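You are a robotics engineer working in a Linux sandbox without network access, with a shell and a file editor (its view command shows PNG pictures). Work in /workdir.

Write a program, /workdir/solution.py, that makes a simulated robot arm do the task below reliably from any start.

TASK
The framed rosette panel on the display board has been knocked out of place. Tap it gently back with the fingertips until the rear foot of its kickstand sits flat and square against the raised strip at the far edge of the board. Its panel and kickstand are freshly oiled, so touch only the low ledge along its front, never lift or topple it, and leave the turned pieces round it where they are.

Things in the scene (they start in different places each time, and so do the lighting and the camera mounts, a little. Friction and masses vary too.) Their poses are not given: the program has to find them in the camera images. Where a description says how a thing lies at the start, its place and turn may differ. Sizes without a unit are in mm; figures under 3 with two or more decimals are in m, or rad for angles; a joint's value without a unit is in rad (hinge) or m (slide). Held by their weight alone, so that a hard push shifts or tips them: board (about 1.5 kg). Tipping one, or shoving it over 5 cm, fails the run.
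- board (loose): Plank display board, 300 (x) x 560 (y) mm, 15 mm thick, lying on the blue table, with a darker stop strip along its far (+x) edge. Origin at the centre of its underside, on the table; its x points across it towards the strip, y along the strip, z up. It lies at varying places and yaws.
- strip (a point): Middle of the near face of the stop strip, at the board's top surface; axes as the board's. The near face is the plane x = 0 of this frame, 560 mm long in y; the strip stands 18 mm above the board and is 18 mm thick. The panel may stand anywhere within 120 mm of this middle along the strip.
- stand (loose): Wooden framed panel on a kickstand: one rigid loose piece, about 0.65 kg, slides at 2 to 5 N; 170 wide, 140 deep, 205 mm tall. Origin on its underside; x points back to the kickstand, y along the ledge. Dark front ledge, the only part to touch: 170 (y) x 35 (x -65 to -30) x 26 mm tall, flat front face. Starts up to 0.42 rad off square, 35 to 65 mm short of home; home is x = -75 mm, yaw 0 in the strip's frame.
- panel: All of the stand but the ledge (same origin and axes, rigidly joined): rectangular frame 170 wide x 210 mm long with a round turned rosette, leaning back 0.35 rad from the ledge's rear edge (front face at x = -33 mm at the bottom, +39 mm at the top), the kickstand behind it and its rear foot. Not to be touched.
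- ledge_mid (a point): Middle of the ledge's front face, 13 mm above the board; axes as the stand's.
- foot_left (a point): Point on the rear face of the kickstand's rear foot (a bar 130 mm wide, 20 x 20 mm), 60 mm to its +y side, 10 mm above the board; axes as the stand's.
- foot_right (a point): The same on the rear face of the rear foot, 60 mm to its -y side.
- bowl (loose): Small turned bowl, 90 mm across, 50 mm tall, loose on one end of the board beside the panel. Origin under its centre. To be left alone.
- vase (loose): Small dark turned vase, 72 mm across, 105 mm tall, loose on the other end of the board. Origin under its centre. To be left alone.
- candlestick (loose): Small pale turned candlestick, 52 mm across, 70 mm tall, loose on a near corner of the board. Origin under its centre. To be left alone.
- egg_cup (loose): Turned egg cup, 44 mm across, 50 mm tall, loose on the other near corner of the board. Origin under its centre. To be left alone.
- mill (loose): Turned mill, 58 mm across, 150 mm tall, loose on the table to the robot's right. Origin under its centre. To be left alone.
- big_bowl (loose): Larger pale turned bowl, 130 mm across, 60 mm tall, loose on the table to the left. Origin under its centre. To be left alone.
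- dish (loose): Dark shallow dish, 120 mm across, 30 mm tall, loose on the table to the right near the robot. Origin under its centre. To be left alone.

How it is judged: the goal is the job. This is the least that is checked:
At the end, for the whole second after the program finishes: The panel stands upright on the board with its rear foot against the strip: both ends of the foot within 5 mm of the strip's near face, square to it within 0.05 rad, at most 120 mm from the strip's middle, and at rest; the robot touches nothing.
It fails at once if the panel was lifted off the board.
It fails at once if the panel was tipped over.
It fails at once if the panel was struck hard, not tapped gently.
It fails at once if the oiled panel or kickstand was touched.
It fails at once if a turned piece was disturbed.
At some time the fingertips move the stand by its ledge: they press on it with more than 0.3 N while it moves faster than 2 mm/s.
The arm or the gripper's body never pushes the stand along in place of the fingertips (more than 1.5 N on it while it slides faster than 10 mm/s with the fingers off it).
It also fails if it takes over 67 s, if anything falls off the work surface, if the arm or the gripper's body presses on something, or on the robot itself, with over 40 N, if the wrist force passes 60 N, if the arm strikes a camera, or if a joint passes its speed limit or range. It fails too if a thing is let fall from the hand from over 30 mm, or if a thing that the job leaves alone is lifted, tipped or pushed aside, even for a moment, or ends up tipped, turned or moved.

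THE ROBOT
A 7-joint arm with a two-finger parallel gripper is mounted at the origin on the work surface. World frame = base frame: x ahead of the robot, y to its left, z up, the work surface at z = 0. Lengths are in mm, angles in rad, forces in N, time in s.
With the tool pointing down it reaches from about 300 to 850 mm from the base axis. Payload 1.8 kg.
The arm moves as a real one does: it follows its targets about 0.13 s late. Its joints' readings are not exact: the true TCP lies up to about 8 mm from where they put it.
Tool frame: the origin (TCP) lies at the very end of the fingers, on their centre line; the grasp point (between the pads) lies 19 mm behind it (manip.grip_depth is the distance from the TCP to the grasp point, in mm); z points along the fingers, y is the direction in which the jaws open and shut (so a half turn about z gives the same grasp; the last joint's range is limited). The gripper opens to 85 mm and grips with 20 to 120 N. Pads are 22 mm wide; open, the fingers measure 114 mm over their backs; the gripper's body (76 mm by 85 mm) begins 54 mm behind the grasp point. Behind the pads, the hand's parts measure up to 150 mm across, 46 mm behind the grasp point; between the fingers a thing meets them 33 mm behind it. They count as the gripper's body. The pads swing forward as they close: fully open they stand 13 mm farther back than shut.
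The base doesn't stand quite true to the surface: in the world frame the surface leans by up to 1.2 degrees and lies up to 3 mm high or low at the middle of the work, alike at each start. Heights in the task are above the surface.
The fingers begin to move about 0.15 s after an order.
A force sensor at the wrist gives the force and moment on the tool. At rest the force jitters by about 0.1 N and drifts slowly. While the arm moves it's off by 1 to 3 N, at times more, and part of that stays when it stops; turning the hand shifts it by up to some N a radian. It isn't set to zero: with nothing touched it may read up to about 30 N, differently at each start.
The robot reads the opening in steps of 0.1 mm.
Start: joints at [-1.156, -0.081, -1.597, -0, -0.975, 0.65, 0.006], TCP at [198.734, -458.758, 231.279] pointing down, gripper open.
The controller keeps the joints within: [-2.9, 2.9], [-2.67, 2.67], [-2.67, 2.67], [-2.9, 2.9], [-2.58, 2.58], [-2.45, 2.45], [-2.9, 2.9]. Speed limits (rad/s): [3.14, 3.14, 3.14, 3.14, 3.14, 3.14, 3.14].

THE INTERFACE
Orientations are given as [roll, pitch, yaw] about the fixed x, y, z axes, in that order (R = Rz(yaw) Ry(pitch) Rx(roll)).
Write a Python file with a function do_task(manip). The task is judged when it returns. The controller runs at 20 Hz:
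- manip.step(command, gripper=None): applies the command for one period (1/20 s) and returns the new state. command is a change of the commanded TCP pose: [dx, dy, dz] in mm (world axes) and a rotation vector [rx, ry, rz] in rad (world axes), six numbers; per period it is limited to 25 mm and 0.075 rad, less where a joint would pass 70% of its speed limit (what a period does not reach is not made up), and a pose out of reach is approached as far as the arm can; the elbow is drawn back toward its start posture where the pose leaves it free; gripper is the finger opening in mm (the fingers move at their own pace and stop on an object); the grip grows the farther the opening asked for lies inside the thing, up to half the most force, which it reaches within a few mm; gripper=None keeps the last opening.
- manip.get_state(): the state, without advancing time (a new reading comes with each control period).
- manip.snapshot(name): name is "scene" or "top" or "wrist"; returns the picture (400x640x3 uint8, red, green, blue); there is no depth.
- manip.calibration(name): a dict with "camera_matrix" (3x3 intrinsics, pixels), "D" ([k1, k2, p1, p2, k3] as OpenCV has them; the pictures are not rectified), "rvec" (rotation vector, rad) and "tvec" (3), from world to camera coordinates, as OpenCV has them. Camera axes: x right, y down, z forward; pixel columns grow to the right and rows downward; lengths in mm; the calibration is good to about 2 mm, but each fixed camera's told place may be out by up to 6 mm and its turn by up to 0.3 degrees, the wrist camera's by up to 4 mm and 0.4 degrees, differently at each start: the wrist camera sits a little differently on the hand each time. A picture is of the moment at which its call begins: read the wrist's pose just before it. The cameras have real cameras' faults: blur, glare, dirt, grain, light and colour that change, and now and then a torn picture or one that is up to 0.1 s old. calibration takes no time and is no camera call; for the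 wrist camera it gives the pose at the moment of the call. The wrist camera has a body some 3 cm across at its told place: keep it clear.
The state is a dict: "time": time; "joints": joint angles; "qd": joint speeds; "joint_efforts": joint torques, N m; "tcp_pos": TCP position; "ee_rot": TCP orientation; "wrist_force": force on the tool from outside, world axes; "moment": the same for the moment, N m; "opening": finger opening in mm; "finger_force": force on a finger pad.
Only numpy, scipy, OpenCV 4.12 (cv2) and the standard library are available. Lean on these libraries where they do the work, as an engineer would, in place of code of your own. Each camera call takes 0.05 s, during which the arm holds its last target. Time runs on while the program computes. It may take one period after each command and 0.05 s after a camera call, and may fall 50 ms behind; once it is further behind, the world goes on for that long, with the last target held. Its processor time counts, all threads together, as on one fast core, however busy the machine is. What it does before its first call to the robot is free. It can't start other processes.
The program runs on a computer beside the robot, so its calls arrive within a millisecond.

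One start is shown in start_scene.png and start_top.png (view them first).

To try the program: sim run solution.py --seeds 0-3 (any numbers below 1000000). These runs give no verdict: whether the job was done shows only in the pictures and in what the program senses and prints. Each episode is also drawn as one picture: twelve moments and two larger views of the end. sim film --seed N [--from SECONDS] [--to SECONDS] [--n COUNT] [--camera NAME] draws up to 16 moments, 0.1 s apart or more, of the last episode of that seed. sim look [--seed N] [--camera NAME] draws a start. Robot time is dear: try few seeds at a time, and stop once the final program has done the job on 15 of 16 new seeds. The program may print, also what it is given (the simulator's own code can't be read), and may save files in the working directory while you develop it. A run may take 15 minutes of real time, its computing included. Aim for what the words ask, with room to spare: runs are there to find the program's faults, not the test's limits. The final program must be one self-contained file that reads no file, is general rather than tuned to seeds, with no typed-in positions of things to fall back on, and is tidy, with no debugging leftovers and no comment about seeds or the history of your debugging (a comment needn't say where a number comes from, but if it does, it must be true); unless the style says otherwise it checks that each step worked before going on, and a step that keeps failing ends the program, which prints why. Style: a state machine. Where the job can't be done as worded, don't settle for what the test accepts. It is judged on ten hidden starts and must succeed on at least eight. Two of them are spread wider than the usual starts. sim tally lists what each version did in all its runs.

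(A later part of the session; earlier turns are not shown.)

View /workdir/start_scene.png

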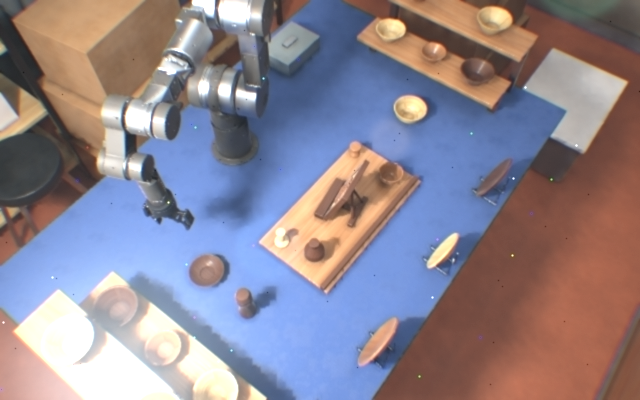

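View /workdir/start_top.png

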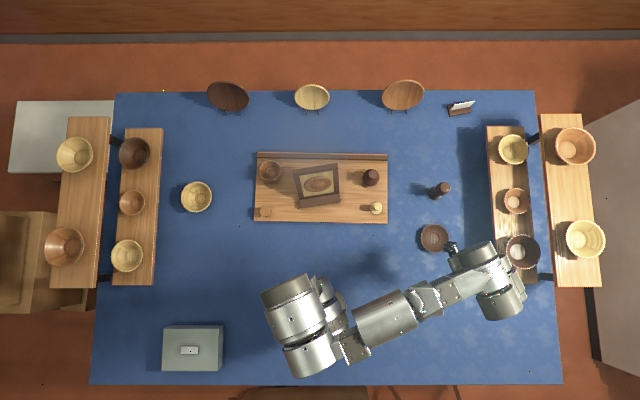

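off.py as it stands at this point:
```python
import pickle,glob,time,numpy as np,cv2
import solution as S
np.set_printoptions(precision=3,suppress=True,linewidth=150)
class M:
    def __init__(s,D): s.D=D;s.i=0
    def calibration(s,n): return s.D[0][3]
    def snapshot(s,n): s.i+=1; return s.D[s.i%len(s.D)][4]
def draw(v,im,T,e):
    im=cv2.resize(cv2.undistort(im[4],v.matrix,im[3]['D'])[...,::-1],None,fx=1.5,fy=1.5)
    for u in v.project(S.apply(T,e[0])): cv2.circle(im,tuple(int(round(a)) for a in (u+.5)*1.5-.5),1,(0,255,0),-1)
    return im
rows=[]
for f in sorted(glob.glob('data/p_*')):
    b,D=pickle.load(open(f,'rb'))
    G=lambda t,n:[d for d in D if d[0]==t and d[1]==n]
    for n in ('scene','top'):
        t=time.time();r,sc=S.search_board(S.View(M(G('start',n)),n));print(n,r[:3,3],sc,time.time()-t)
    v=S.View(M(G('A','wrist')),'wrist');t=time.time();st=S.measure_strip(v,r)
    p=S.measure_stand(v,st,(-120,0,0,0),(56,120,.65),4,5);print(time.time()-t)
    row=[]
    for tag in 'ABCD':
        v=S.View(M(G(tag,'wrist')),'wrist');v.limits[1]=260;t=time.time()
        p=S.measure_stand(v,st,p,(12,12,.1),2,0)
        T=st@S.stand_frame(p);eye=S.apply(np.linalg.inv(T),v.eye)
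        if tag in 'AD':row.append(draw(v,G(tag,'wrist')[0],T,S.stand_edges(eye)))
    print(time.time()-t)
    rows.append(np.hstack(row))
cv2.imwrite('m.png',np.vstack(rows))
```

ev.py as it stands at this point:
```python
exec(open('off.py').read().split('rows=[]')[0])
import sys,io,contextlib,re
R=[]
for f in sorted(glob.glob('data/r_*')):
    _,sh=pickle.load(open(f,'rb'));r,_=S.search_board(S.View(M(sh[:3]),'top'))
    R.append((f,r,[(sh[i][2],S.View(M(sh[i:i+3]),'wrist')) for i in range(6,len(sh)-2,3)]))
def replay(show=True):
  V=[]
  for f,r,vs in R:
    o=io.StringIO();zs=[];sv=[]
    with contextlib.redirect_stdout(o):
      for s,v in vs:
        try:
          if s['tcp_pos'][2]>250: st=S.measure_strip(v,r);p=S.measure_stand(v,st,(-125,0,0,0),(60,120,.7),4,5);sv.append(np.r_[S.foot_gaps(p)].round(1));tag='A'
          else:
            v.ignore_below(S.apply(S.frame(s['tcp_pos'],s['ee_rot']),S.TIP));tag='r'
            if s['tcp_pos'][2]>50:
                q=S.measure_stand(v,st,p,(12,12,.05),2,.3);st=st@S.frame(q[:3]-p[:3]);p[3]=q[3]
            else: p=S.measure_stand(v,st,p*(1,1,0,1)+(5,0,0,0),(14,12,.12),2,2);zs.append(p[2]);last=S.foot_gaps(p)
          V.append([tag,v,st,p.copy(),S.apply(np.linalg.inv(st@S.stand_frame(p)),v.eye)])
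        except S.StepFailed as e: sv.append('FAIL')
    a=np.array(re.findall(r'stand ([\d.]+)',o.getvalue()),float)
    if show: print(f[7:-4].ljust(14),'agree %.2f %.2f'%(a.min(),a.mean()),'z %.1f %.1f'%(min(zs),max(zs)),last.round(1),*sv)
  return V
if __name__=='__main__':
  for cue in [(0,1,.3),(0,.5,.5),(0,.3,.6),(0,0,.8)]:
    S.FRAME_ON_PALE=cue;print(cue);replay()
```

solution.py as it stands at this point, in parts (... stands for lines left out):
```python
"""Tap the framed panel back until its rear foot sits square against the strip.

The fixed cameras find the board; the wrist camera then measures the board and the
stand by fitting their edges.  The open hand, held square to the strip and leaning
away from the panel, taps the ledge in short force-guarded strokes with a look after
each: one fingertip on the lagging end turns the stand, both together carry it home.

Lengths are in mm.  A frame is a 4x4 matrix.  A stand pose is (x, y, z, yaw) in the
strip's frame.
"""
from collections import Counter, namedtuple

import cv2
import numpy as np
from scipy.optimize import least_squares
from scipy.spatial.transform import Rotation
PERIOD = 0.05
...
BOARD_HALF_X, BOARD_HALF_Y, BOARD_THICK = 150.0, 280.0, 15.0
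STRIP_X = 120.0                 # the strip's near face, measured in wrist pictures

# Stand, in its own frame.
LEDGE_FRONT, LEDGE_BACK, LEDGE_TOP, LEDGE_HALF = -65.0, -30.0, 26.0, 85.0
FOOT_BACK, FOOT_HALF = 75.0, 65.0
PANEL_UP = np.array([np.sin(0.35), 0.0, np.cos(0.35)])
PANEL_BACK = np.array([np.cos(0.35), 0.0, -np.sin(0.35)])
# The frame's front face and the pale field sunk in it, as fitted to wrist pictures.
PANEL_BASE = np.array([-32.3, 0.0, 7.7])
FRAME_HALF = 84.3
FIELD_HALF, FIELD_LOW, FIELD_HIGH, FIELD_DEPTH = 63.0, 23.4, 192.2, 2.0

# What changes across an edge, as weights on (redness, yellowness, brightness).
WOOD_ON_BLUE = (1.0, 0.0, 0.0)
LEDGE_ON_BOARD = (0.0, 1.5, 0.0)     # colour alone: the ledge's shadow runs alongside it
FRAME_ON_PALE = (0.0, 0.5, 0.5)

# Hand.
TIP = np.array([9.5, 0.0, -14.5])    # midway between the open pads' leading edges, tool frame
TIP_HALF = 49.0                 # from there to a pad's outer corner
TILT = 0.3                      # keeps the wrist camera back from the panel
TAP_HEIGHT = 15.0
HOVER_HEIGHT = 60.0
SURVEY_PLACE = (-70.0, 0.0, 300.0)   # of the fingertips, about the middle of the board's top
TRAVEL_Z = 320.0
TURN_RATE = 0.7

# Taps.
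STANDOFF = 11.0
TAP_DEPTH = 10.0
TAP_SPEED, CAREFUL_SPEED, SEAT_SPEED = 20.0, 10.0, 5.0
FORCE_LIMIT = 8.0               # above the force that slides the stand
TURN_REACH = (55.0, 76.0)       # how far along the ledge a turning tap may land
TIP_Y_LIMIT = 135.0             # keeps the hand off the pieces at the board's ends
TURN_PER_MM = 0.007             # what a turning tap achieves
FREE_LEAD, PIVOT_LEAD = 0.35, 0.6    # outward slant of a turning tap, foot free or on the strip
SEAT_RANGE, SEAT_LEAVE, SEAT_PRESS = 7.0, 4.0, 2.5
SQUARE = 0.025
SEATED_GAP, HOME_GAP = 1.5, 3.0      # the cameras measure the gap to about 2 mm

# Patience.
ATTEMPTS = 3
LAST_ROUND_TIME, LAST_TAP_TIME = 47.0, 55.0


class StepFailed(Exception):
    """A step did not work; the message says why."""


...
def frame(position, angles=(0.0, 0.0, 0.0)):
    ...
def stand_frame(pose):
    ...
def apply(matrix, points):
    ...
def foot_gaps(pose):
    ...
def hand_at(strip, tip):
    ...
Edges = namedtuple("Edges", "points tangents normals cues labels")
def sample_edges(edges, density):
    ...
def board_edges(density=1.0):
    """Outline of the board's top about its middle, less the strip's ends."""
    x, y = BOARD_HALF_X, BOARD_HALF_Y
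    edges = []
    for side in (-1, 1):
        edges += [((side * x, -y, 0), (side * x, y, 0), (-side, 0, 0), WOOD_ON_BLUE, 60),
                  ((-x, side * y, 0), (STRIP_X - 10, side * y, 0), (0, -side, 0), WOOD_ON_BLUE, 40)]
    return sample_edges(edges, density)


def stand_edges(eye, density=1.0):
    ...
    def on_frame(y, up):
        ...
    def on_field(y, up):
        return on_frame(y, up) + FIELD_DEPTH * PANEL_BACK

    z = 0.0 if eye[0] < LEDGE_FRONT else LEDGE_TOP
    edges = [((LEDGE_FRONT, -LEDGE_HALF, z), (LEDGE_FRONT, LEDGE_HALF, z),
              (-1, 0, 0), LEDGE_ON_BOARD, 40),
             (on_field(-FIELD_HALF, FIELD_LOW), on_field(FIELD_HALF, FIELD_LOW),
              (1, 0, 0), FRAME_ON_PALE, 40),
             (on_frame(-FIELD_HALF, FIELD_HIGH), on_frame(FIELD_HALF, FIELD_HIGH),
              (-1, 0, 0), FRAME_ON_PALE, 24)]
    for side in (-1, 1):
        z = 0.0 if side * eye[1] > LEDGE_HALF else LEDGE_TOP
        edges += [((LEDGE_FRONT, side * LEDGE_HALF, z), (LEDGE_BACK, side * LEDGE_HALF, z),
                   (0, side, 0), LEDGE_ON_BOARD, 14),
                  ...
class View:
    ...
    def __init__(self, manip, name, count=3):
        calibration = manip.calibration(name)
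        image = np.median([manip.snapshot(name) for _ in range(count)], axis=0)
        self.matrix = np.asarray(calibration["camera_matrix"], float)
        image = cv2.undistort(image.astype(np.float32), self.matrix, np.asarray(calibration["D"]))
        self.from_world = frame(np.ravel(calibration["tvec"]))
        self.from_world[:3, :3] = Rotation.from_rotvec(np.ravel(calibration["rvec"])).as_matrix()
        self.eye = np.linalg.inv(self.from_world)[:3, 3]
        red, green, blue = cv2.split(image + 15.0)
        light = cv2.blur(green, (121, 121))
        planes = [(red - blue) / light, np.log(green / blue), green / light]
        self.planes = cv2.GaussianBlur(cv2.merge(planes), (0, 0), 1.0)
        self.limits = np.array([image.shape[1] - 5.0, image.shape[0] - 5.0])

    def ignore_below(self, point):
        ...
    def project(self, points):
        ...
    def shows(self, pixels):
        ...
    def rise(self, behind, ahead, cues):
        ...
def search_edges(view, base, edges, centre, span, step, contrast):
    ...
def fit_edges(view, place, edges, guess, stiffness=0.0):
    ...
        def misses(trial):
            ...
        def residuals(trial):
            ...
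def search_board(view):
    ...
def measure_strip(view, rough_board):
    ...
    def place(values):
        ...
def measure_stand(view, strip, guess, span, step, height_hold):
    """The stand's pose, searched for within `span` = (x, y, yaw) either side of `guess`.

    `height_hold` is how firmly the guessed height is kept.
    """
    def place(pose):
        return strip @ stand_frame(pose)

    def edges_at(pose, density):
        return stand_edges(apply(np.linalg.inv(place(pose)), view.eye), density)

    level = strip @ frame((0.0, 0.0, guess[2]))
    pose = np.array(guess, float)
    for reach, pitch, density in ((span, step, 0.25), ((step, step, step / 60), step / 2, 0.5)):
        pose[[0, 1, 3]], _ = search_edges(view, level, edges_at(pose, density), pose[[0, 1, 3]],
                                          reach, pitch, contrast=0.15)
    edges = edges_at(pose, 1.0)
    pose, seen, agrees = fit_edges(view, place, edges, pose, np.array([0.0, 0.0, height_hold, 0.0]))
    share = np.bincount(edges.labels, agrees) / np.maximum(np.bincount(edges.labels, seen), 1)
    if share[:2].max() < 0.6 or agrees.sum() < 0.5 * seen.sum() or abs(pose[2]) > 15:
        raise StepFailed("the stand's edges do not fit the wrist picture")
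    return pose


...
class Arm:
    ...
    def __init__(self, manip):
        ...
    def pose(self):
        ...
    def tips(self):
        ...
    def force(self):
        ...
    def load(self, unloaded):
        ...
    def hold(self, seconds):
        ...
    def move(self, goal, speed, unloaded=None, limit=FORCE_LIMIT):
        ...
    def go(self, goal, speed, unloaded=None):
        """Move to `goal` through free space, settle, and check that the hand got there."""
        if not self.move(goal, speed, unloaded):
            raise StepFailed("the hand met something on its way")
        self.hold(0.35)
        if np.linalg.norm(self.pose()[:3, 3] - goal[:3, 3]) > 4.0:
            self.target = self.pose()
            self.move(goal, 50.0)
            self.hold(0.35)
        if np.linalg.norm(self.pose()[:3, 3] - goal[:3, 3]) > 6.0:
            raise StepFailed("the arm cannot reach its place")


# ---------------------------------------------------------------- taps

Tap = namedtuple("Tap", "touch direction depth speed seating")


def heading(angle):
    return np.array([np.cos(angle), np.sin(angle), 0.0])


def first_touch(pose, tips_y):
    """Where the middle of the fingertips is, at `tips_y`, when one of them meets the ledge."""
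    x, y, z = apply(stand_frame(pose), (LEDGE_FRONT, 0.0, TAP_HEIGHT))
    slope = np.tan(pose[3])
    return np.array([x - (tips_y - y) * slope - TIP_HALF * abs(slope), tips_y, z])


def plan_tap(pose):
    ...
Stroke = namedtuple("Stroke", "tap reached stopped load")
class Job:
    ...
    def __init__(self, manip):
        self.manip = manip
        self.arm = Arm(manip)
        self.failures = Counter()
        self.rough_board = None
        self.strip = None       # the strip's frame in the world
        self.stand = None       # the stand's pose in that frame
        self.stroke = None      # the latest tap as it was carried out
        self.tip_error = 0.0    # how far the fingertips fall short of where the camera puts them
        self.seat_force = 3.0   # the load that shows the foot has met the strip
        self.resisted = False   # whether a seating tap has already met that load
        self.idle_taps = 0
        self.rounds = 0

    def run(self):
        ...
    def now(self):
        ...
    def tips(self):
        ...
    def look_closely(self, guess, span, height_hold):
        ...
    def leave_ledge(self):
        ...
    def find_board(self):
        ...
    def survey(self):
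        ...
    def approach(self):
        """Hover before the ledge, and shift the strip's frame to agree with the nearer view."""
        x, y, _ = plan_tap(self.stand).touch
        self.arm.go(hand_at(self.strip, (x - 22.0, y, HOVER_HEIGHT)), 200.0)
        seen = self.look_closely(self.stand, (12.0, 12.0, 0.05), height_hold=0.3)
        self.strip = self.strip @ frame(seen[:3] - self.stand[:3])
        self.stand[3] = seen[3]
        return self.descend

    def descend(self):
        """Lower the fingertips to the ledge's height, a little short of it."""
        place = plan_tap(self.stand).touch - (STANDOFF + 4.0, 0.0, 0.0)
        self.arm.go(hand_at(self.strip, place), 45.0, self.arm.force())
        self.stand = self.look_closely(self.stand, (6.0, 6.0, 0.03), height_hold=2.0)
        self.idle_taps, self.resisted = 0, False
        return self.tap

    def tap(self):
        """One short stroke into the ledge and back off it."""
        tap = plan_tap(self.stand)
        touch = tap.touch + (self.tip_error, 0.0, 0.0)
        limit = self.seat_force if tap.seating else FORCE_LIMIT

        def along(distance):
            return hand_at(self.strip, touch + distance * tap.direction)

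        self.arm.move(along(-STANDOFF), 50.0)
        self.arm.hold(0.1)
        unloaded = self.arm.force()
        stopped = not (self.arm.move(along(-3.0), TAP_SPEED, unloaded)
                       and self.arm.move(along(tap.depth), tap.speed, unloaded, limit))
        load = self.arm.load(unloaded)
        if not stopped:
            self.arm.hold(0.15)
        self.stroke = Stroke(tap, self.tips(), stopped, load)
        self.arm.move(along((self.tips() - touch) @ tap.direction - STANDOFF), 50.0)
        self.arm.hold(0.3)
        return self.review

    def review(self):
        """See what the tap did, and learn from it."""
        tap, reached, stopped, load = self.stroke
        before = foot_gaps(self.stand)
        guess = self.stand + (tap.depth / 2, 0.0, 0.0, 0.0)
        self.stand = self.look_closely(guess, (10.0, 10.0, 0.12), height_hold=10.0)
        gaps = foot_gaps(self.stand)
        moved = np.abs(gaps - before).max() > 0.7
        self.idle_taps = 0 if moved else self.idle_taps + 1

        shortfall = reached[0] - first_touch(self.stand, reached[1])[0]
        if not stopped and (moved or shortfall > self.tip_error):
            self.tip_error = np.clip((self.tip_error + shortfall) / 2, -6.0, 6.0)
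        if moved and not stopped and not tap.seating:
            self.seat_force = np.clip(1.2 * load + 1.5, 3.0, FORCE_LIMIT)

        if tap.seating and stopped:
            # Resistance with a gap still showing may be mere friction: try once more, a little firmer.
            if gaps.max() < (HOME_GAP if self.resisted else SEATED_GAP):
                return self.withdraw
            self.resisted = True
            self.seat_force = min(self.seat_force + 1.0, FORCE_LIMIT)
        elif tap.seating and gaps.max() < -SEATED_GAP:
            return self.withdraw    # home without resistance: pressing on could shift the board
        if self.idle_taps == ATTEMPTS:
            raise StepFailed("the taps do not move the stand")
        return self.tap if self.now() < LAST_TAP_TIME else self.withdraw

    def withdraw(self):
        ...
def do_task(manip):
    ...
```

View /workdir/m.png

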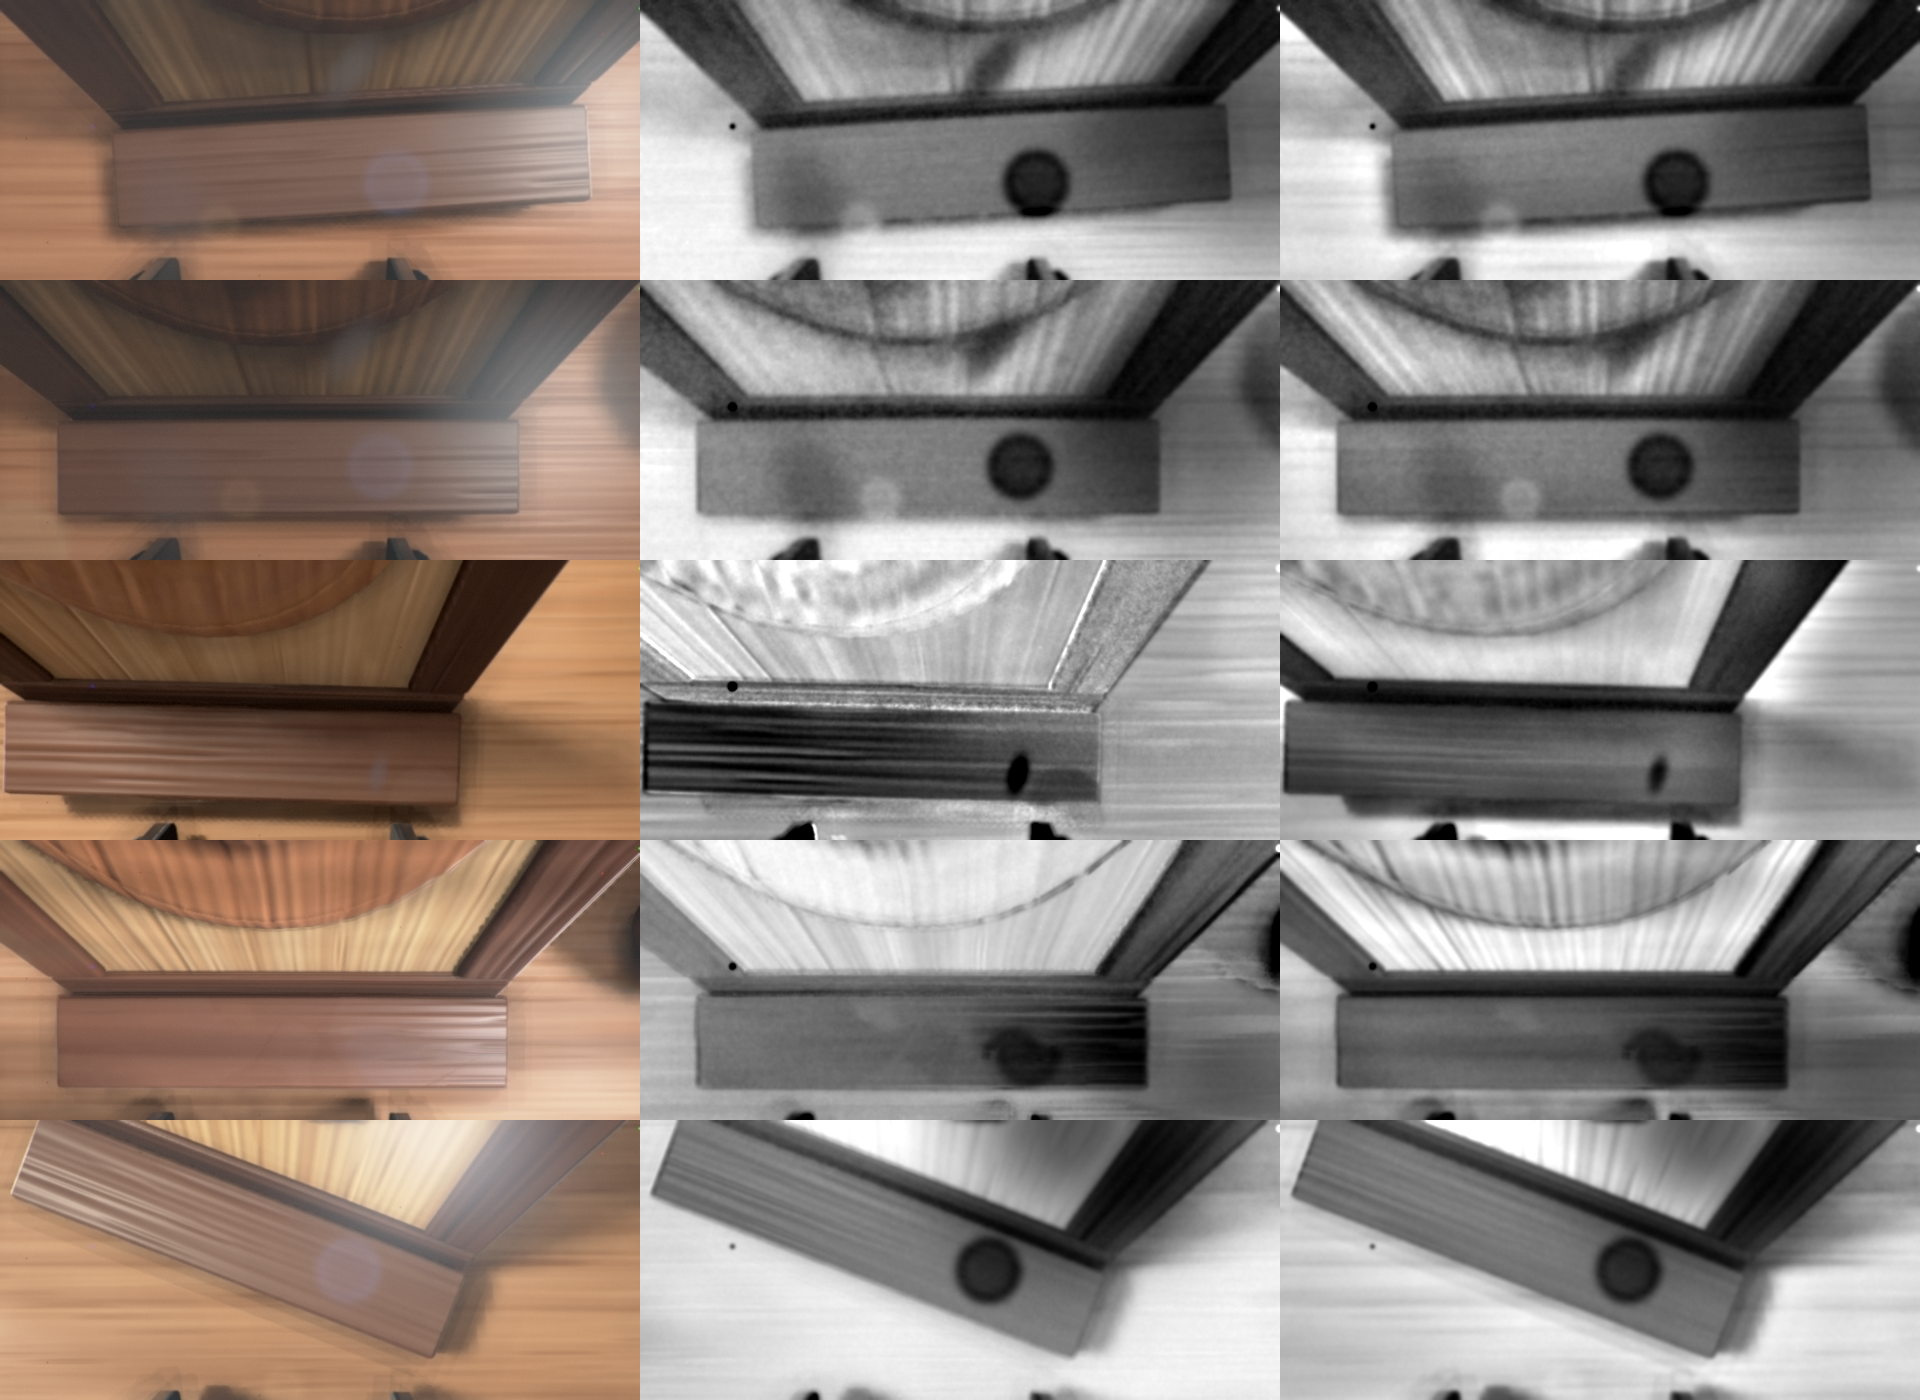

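```bash
cd /workdir; python3 - <<'E'
s=open('solution.py').read()
a=s.index("# What changes across");b=s.index("# Hand.")
s=s[:a]+'''# What changes across an edge, as weights on (red - blue, green - blue, log(green / blue), green).
WOOD_ON_BLUE = (1.0, 0.0, 0.0, 0.0)
FRAME_ON_PALE = (0.0, 1.5, 0.0, 0.0)
LEDGE_ON_BOARD = (0.0, 0.0, 1.5, 0.0)    # a ratio, as the ledge's shadow runs alongside it
FRAME_ON_LEDGE = (0.0, 0.0, 0.0, 0.5)

'''+s[b:]
s=s.replace("[(red - blue) / light, np.log(green / blue), green / light]","[(red - blue) / light, (green - blue) / light, np.log(green / blue), green / light]")
s=s.replace('''              (-1, 0, 0), FRAME_ON_PALE, 24)]''','''              (-1, 0, 0), FRAME_ON_PALE, 24),
             ((LEDGE_BACK, -LEDGE_HALF, LEDGE_TOP), (LEDGE_BACK, LEDGE_HALF, LEDGE_TOP),
              (-1, 0, 0), FRAME_ON_LEDGE, 20)]''')
open('solution.py','w').write(s)
E
cat > cal.py <<'E'
__name__='x';exec(open('ev.py').read())
from scipy.optimize import least_squares
V=replay();V=[v for i,v in enumerate(V) if v[0]=='A' or i%2]
def edges(g,eye):
    X,H,LO,HI,dS,dL,LB,OH=g[:8]
    P=lambda y,u,d=0:np.array([X,y,7.7])+u*S.PANEL_UP+d*S.PANEL_BACK
    z=0 if eye[0]<-65 else 26;F=S.FRAME_ON_PALE;L=S.LEDGE_ON_BOARD
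    E=[((-65,-85,z),(-65,85,z),(-1,0,0),L,20),(P(-63,LO,dL),P(63,LO,dL),(1,0,0),F,20),(P(-63,HI),P(63,HI),(-1,0,0),F,12),((LB,-80,26),(LB,80,26),(-1,0,0),S.FRAME_ON_LEDGE,10)]
    for s in(-1,1):
        E+=[((-65,s*85,26),(-30,s*85,26),(0,s,0),L,12),(P(s*OH,25),P(s*OH,188),(0,s,0),F,30),(P(s*H,25,dS),P(s*H,188,dS),(0,-s,0),F,30)]
    return S.sample_edges(E,1)
n=8;x=np.r_[-32.3,63,23.4,192,3,3,-30,84.5,np.concatenate([v[3] for v in V])]
import scipy.sparse as sp
for it in range(4):
    F=[]
    for i,(tag,v,st,_,eye) in enumerate(V):
        e=edges(x,eye);T=st@S.stand_frame(x[n+4*i:n+4+4*i]);u=v.project(S.apply(T,e.points))
        a=(v.project(S.apply(T,e.points+e.tangents))-u)[:,::-1]*(1,-1);a*=np.sign((a*(v.project(S.apply(T,e.points+e.normals))-u)).sum(1,keepdims=True));a/=np.linalg.norm(a,axis=1,keepdims=True)
        o=np.arange(-9,9,.2);L=u+o[:,None,None]*a;Rr=v.rise(L-a,L+a,e.cues);F.append((u+o[Rr.argmax(0),None]*a,a,v.shows(u)))
    cache={}
    def one(x,i):
        key=(i,x[:n].tobytes(),x[n+4*i:n+4+4*i].tobytes())
        if key not in cache:
            tag,v,st,_,eye=V[i];f,a,k=F[i]
            cache[key]=((v.project(S.apply(st@S.stand_frame(x[n+4*i:n+4+4*i]),edges(x,eye).points))-f)*a).sum(1)
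        return cache[key]
    def res(x): return np.concatenate([one(x,i)[F[i][2]] for i in range(len(V))]+[np.full(20,x[n+4*i+2]*.3) for i in range(len(V)) if V[i][0]=='A'])
    o=least_squares(res,x,loss='soft_l1' if it<2 else 'cauchy',f_scale=1,x_scale=np.r_[np.ones(n),np.tile([1,1,1,.01],len(V))],max_nfev=12);x=o.x;print(x[:n],np.median(abs(o.fun)))
for i,v in enumerate(V):
    l=edges(x,v[4]).labels;m=one(x,i);k=F[i][2]
    print(v[0],x[n+4*i:n+4+4*i],np.array([np.median(m[k&(l==j)]) if (k&(l==j)).sum()>2 else np.nan for j in range(10)]).round(1))
E
python3 cal.py
```

```text
Traceback (most recent call last):
  File "/workdir/cal.py", line 3, in <module>
    V=replay();V=[v for i,v in enumerate(V) if v[0]=='A' or i%2]
  File "<string>", line 23, in replay
ValueError: zero-size array to reduction operation minimum which has no identity
```

```bash
cd /workdir; cat > mkdev.sh <<'E'
sed -e 's/^    if share\[:2\]/    print("stand", round(agrees.sum() \/ seen.sum(), 2), share.round(1), pose.round(3))\n&/' \
 -e 's/^        if not stopped and (moved or/        print(f"  t={self.now():.1f} depth {tap.depth:.1f} stop {stopped} load {load:.1f}\/{self.seat_force:.1f} gaps {gaps.round(1)} short {shortfall:.1f} z {reached[2]:.1f}")\n&/' solution.py > loud.py
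(cat loud.py; echo EXTRA=0; cat rec.py) > dev.py
E
sh mkdev.sh; sed -i 's/import solution as S/import loud as S/' off.py; python3 cal.py
```

```text
-24_232_55     agree 0.71 0.81 z -1.7 0.9 [3.  4.1] [43.5 96.2] [0.2 1.8]
-63_65_-17     agree 0.63 0.76 z -4.8 0.7 [-0.1 -0.4] [30.5 71.9] [-1.   0.2] [-0.3  0.2]
-6_-31_-155    agree 0.58 0.79 z -0.4 0.5 [0.4 1.1] [30.3 77.8] [0.4 1.2]
104_-76_-26    agree 0.53 0.71 z -0.7 2.2 [-0.5 -0.7] [49.9 42.6] FAIL FAIL FAIL [49.8 42.8] [0.3 0.1]
45_3_-8        agree 0.71 0.88 z -0.4 0.5 [0.2 0.3] [46.8 83.4] [-0.2  0. ]
56_-14_50      agree 0.70 0.80 z -1.0 0.7 [-0.4 -0.8] [69.9 31.8] [0.7 1. ]
[-32.143  63.298  23.856 190.504   2.354   1.826 -31.3    84.894] 0.4422550883685624
[-32.072  63.335  24.019 190.569   2.334   1.636 -31.308  84.951] 0.4250280703742849
[-32.056  63.327  24.742 190.41    2.281   1.289 -31.21   84.913] 0.37315292186307525
[-32.065  63.316  24.581 190.575   2.315   1.428 -31.178  84.868] 0.38634669816714134
A [-137.974   26.405    0.377   -0.415] [ 0.9 -0.  -0.1 -0.1  0.2 -0.2  0.1  0.4 -0.2  0.2]
r [-138.492   26.868   -0.287   -0.414] [-0.2 -0.1  nan  0.3 -0.2  0.4  0.3 -0.   nan  nan]
r [-135.309   26.959   -0.572   -0.365] [ 2.1 -0.   nan -0.1  0.3  0.3  0.6 -0.   nan  nan]
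r [-127.184   25.733   -1.186   -0.248] [ 2.6  0.   nan -0.1  0.2  0.2  0.6 -0.2  nan  nan]
r [-117.338   26.616   -1.615   -0.126] [ 2.5  0.1  nan -0.7 -0.  -0.1  0.2 -0.2  nan -0.6]
r [-106.187   30.975   -1.188   -0.006] [-0.3 -0.4  nan -0.8  0.   0.3  0.1  nan  nan  nan]
r [-84.119  30.953  -2.922  -0.006] [ 1.5  0.3  nan -1.2 -0.   0.1  0.4 -4.3 -5.1 -0.3]
r [-75.727  30.972  -2.725  -0.005] [ 1.9  0.4  nan -1.1 -0.1  0.3  0.4 -2.3 -4.3 -0.7]
A [-75.059  29.947  -1.073  -0.007] [ 1.8 -0.4 -0.5  0.   0.  -0.2 -0.2 -0.2 -0.7 -0.5]
r [-79.124  32.842  -0.676  -0.002] [ 3.2  0.3  nan  0.   0.   0.2  0.5 -0.5  nan -3.7]
A [-121.707   28.839   -0.176   -0.324] [ 0.6  0.2 -0.   0.1  0.4 -0.2  0.   1.8 -0.1  0.1]
r [-122.445   28.074   -1.127   -0.322] [-0.9 -0.   nan  0.5  0.2 -0.3  0.4  2.1 -0.7 -0.2]
r [-107.186   22.278   -4.806   -0.345] [-0.3  0.3  nan  1.9  nan  nan  nan  0.3 -2.4  0.1]
r [-91.953  13.697  -2.373  -0.318] [ 1.2  1.1  nan  1.3  0.5 -0.   2.2 -0.2  nan  nan]
r [-85.634   9.411  -2.442  -0.181] [ 1.5  0.4  nan  0.2  0.7 -0.1  1.3 -0.2  nan  3. ]
r [-78.491   4.905  -6.011  -0.031] [ 0.2 -0.1  nan  0.   2.4 -0.9 -0.2 -9.4  nan  8.1]
r [-75.176   4.982  -1.964   0.002] [ 3.8  0.   nan -1.2 -0.  -0.   0.  -0.2  nan -0.3]
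A [-73.739   5.597  -0.484  -0.007] [ 1.1  0.7  0.3 -0.5  1.2 -0.   0.   2.7 -0.2 -0.3]
r [-74.847   5.998  -0.892  -0.001] [ 2.   0.   nan -0.8  2.4 -0.2  0.6  0.1 -0.6  0.1]
r [-74.954   6.524  -0.044   0.005] [ 3.5  0.4  nan -0.3 -0.4  0.2  0.2 -0.2  nan -0.1]
A [-74.001   5.398  -0.37   -0.001] [ 1.5  0.6  0.3 -0.4  1.8 -0.   0.   2.2 -0.1 -0.2]
A [-123.641   13.548   -0.579   -0.371] [ 0.5 -0.1 -0.4 -0.  -5.6 -0.2 -0.2 -0.3 -0.2 -0.2]
r [-124.433   14.834   -0.62    -0.367] [-0.8  0.   nan  0.5 -4.2  0.2 -0.3  0.2  nan  nan]
r [-117.917   12.986   -0.096   -0.259] [-1.2 -0.6  nan -0.2 -5.9  0.  -0.4  0.2  nan -4.7]
r [-109.513   12.236   -0.515   -0.13 ] [-0.2 -0.2  nan -0.3 -1.3  0.6 -0.2  0.3  nan -3.9]
r [-98.939  15.112  -0.631  -0.002] [ 0.  -0.1  nan -0.8 -0.3  0.7  0.   nan  nan -0.2]
r [-77.646  13.105  -0.982  -0.004] [-0.2 -0.4  nan  0.1  0.4  0.   0.4  0.3 -0.5 -7.4]
A [-75.248  10.518  -1.058  -0.004] [-0.2 -0.  -0.5  0.2 -1.  -0.  -0.2 -0.7 -0.2 -1.5]
A [-120.481   -2.444   -0.511    0.057] [-2.6  0.3  0.3  0.  -0.2 -0.  -0.4 -0.3  0.1 -0.2]
r [-121.226   -2.553   -0.613    0.056] [-7.3  0.1  nan -0.  -0.2  0.   0.1 -1.8  0.1 -0.2]
A [-120.456   -2.122   -1.071    0.055] [-3.1  0.6  0.3  0.2 -0.   0.2 -0.  -7.4  0.4  0. ]
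r [-120.506   -0.94     1.944    0.058] [-6.1 -0.   nan  0.2 -0.  -0.6 -0.4 -0.5 -0.5 -0.7]
r [-114.046   -3.375    1.927   -0.001] [-5.9 -0.3  nan  0.   0.  -0.1  0.1  0.  -0.1 -0.3]
r [-92.054  -3.199   2.021   0.001] [-3.8 -0.1  nan  0.3  0.1  0.1  0.1  0.3  0.2  0. ]
r [-74.396  -2.736   1.769   0.002] [-3.9 -0.3  nan  0.2  0.2  0.   0.3 -0.1  nan  0.1]
r [-74.48   -2.854   1.586   0.006] [-2.6 -0.   nan  1.7  0.2  0.2  0.5  0.   2.3  0.1]
r [-74.608  -2.893   1.515   0.004] [-7.4 -0.   nan  0.3  0.1  0.2  0.1  0.2  nan -0.1]
A [-74.659  -4.293  -1.276  -0.001] [-3.3  0.2  nan  0.3 -0.1 -0.  -0.4 -6.  -0.  -0.4]
A [-136.676   -3.676   -0.525   -0.285] [-0.1  0.2 -0.   0.6  0.3  0.3  0.4 -0.  -0.1 -0. ]
r [-136.788   -3.51    -0.368   -0.278] [-0.6 -0.   nan  0.7 -0.3  0.4  0.4  0.   nan  0.3]
r [-132.745   -3.222   -0.341   -0.224] [-0.2 -0.   nan  2.5  0.1  0.3  0.4  0.   nan  0.1]
r [-122.299   -1.562   -0.424   -0.095] [ 0.5  0.3  nan  0.6 -0.1  0.4  0.4  nan  nan  0.8]
r [-108.869    1.601   -0.495    0.005] [ 0.2 -0.1  nan -0.4  0.   0.5  0.5  nan  nan  nan]
r [-88.116   1.972  -0.407   0.003] [ 0.7 -0.2  nan  0.1  0.3  0.2  0.8  0.2 -0.4  0.7]
r [-74.523   1.741  -0.505   0.005] [ 0.2 -0.7  nan -0.   0.6  0.   1.3  0.4 -0.3  1. ]
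A [-74.335  -0.393  -0.588  -0.001] [ 1.3  0.3 -0.2  0.4  0.   0.1  0.1  0.7 -0.   0. ]
r [-75.589   1.983  -0.37    0.005] [ 0.  -0.   nan  1.3 -0.2  0.4  0.5  0.2  nan  0.4]
A [-122.169  -28.545    0.263    0.299] [ 0.4 -0.   0.2 -0.4  0.7 -0.2 -0.   0.7 -1.1 -0.2]
r [-122.424  -28.69    -0.28     0.304] [-0.4 -0.5  nan  0.1  0.2  nan -0.6  0.7 -0.5 -0.2]
r [-119.619  -26.98     0.383    0.262] [ 2.7 -0.   nan -0.3 -0.   nan  nan -0.2 -0.2 -0.4]
r [-112.34   -26.039    0.359    0.145] [-0.3  0.4  nan  0.1 -0.   0.2 -2.1 -0.   0.5 -0.1]
r [-102.476  -28.595    0.447    0.024] [-1.3  0.2  nan  0.8  0.  -0.1 -2.8 -0.4  0.2 -0.4]
r [-83.29  -29.608   0.142   0.   ] [-1.6 -0.7  nan -0.9  0.8 -0.6 -2.7  0.2 -0.1 -0.1]
r [-74.175 -29.537  -0.315   0.002] [-0.5 -0.   nan  0.2 -0.1 -2.9 -0.7  0.2 -0.8 -0.4]
A [-75.229 -32.335  -0.144  -0.002] [-0.3  1.1  0.5  0.3  0.2 -0.1 -0.6  0.3 -0.2 -0.3]
r [-75.328 -28.338  -0.399   0.001] [ 2.5 -0.1  nan -0.8  0.2 -0.3 -3.7  0.1  nan -0.1]
```

```bash
cd /workdir; python3 - <<'E'
s=open('solution.py').read()
def rep(a,b):
    global s
    assert s.count(a)==1,a
    s=s.replace(a,b)
a=s.index("# The frame's front face and");b=s.index("# What changes across")
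s=s[:a]+'''# The frame's front face, its seam with the ledge and its sunken pale field, fitted to wrist pictures.
PANEL_BASE = np.array([-32.1, 0.0, 7.7])
SEAM_X = -31.2
FIELD_HALF, FIELD_LOW, FIELD_HIGH, FIELD_DEPTH = 63.3, 24.0, 190.5, 2.0

'''+s[b:]
s=s.replace("LEDGE_HALF","STAND_HALF").replace("FRAME_HALF","STAND_HALF")
a=s.index("    edges = [((LEDGE_FRONT, -STAND");b=s.index("    for side in (-1, 1):\n        z =")
s=s[:a]+'''    edges = [((LEDGE_FRONT, -STAND_HALF, z), (LEDGE_FRONT, STAND_HALF, z),
              (-1, 0, 0), LEDGE_ON_BOARD, 24),
             ((SEAM_X, -STAND_HALF, LEDGE_TOP), (SEAM_X, STAND_HALF, LEDGE_TOP),
              (-1, 0, 0), FRAME_ON_LEDGE, 24),
             (on_field(-FIELD_HALF, FIELD_LOW), on_field(FIELD_HALF, FIELD_LOW),
              (1, 0, 0), FRAME_ON_PALE, 40),
             (on_frame(-FIELD_HALF, FIELD_HIGH), on_frame(FIELD_HALF, FIELD_HIGH),
              (-1, 0, 0), FRAME_ON_PALE, 24)]
'''+s[b:]
rep("    if share[:2].max() < 0.6 or","    # One of the three edges along the ledge must fit well: they fix how far off it is.\n    if share[:3].max() < 0.6 or")
rep('''TAP_HEIGHT = 15.0
HOVER_HEIGHT = 60.0
''','''HOVER_HEIGHT, FEEL_HEIGHT = 60.0, 23.0
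TOUCH_HEIGHT = 5.0              # of the leading edges when the tilted pads rest on the board
TOUCH_DOUBT = 12.0              # how far out the camera may be about that
CLEARANCE = 9.0                 # under the pads while tapping
FEEL_SPEED, FEEL_FORCE = 6.0, 2.4
''')
rep("47.0, 55.0","45.0, 55.0")
rep('''    """Where the middle of the fingertips is, at `tips_y`, when one of them meets the ledge."""
    x, y, z = apply(stand_frame(pose), (LEDGE_FRONT, 0.0, TAP_HEIGHT))
    slope = np.tan(pose[3])
    return np.array([x - (tips_y - y) * slope - TIP_HALF * abs(slope), tips_y, z])''','''    """(x, y) of the middle of the fingertips, at `tips_y`, when one of them meets the ledge."""
    x, y, _ = apply(stand_frame(pose), (LEDGE_FRONT, 0.0, 0.0))
    slope = np.tan(pose[3])
    return x - (tips_y - y) * slope - TIP_HALF * abs(slope), tips_y''')
rep("x, y, _ = plan_tap","x, y = plan_tap")
a=s.index("    def descend");b=s.index("        stopped = not (")
s=s[:a]+'''    def descend(self):
        """Feel for the bare board short of the ledge, and rise from it to tapping height."""
        x, y = plan_tap(self.stand).touch

        def at_height(z):
            return hand_at(self.strip, (x - STANDOFF - 5.0, y, z))

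        self.arm.go(at_height(FEEL_HEIGHT), 45.0, self.arm.force())
        self.unloaded = self.arm.force()
        self.arm.feel_down(at_height(TOUCH_HEIGHT - TOUCH_DOUBT), self.unloaded)
        touched = self.tips()[2]
        if touched > TOUCH_HEIGHT + TOUCH_DOUBT:
            raise StepFailed("the fingertips met something above the board")
        self.tap_height = touched + CLEARANCE
        self.arm.go(at_height(self.tap_height), 30.0)
        self.stand = self.look_closely(self.stand, (6.0, 6.0, 0.03), height_hold=3.0)
        self.idle_taps, self.resisted = 0, False
        return self.tap

    def tap(self):
        """One short stroke into the ledge and back off it."""
        tap = plan_tap(self.stand)
        touch = np.array([tap.touch[0] + self.tip_error, tap.touch[1], self.tap_height])
        limit = self.seat_force if tap.seating else FORCE_LIMIT

        def along(distance):
            return hand_at(self.strip, touch + distance * tap.direction)

        clear = self.arm.move(along(-STANDOFF), 40.0, self.unloaded)
        self.arm.hold(0.1)
        if not clear or self.arm.load(self.unloaded) > FREE_LOAD:
            raise StepFailed("the hand is touching something before the stroke")
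        unloaded = self.unloaded = self.arm.force()
'''+s[b:]
rep("TURN_REACH = (","FREE_LOAD = 3.0                 # the most the reading wanders between taps\nTURN_REACH = (")
rep('''            raise StepFailed("the arm cannot reach its place")
''','''            raise StepFailed("the arm cannot reach its place")

    def feel_down(self, goal, unloaded):
        """Creep down towards `goal` until something bears the fingertips, also at rest."""
        while not self.move(goal, FEEL_SPEED, unloaded, FEEL_FORCE / 2):
            self.hold(0.1)
            if self.force()[2] - unloaded[2] > FEEL_FORCE:
                return
            if self.load(unloaded) > FREE_LOAD or np.allclose(self.target, goal):
                break
        raise StepFailed("the fingertips do not feel the board")
''')
rep("        self.stroke = None  ","        self.tap_height = None  # of the fingertips in that frame\n        self.unloaded = None    # the latest force reading with the hand free\n        self.stroke = None  ")
rep("-6.0, 6.0)","-7.0, 7.0)")
a=s.index("            # Resistance with a gap");b=s.index("        elif tap.seating and gaps")
s=s[:a]+'''            if gaps.max() < SEATED_GAP:
                return self.withdraw
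            # Resistance with a gap still showing may be mere friction: try once more, a little firmer.
            self.seat_force = min(self.seat_force + 1.0, FORCE_LIMIT)
            if self.resisted:
                return self.withdraw
            self.resisted = True
'''+s[b:]
rep('''The fixed cameras find the board; the wrist camera then measures the board and the
stand by fitting their edges.  The open hand, held square to the strip and leaning
away from the panel, taps the ledge in short force-guarded strokes with a look after
each: one fingertip on the lagging end turns the stand, both together carry it home.''','''The fixed cameras find the board; the wrist camera then measures the board and the
stand by fitting their edges, and a light touch on the bare board fixes the height.
The open hand, held square to the strip and leaning away from the panel, taps the
ledge in short force-guarded strokes with a look after each: one fingertip on the
lagging end turns the stand, both together carry it home.''')
open('solution.py','w').write(s)
E
sed -i 's/share\\\[:2\\\]/share\\[:3\\]/' mkdev.sh; sh mkdev.sh; sed -i 's/(14,12,.12),2,2)/(14,12,.12),2,10)/; s/^  for cue in.*/  replay()/; /S.FRAME_ON_PALE=cue/d' ev.py; python3 ev.py; sim run dev.py --seeds 102
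```

```text
-24_232_55     agree 0.76 0.91 z -0.2 0.1 [4.5 4.4] [43.  95.7] [-0.3  0.8]
-63_65_-17     agree 0.71 0.83 z -0.1 0.1 [-0.6 -1.5] [29.7 71.5] [-1.8 -0.5] [-1.2 -0.7]
-6_-31_-155    agree 0.86 0.93 z -0.1 0.1 [0.9 1. ] [30.1 77.5] [0.1 0.8]
104_-76_-26    agree 0.67 0.85 z -0.3 0.1 [ 0.2 -0.3] [49.1 41.8] [49.2 41.8] [-0.4 -0.7]
45_3_-8        agree 0.88 0.94 z -0.2 0.0 [0.9 0.5] [46.3 82.9] [-0.7 -0.4]
56_-14_50      agree 0.84 0.90 z -0.1 0.2 [0.6 0.4] [69.7 31.3] [0.3 0.6]
seed 102: ran (29.97 s, 1.97 s of it while the program computed)
  peaks (forces smoothed over 0.04 s; joint_speed as a share of its limit): {'wrist_N': 10.18, 'joint_speed': 0.31}
  printed:
    stand 0.95 [0.5 1.  1.  1.  1.  1.  1.  0.9 1.  1. ] [-120.075   -2.098   -0.241    0.058]
    6.5 s: foot's ends 48.9 and 41.5 mm from the strip, 0.058 rad off square, -2 mm from its middle
    stand 0.83 [0.2 1.  0.9 0.  0.9 1.  1.  0.4 1.  1. ] [-122.202    0.675   -0.496    0.057]
    stand 0.86 [0.2 1.  1.  0.  1.  1.  1.  0.9 1.  1. ] [-120.431   -1.351    0.178    0.058]
    stand 0.78 [0.2 0.8 0.9 0.  1.  1.  1.  0.9 1.  0.5] [-111.56    -3.871    0.204   -0.005]
      t=15.3 depth 10.0 stop False load 3.1/3.0 gaps [36.2 36.9] short -2.9 z 19.0
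    stand 0.88 [0.3 1.  0.9 0.  1.  1.  1.  1.  1.  1. ] [-99.394  -4.133   0.142   0.   ]
      t=18.1 depth 10.0 stop False load 2.3/5.3 gaps [24.4 24.4] short -3.5 z 18.9
    stand 0.94 [0.7 0.9 1.  0.  1.  1.  1.  1.  1.  1. ] [-88.357  -3.606   0.043   0.004]
      t=20.3 depth 10.0 stop False load 2.7/4.2 gaps [13.6 13.1] short -3.0 z 18.9
    stand 0.88 [0.2 1.  1.  0.  1.  1.  1.  1.  1.  1. ] [-78.292  -3.501  -0.136   0.002]
      t=22.4 depth 9.6 stop False load 2.6/4.8 gaps [3.4 3.2] short -2.9 z 18.9
    stand 0.88 [0.2 1.  1.  0.  1.  1.  1.  1.  1.  1. ] [-74.46   -3.519  -0.188   0.   ]
      t=25.2 depth 5.9 stop True load 5.1/4.6 gaps [-0.5 -0.6] short -3.2 z 19.1
    stand 0.92 [0.5 1.  1.  0.9 1.  0.8 1.  1.  0.9 1. ] [-74.934  -4.598  -0.264   0.001]
    28.7 s: foot's ends -0.0 and -0.1 mm from the strip, 0.001 rad off square, -5 mm from its middle
    The panel is home.
    data/r_104_-76_-26.pkl
seed 102 drawn, picture: /workdir/pics/film_15_102.png
1 run
```

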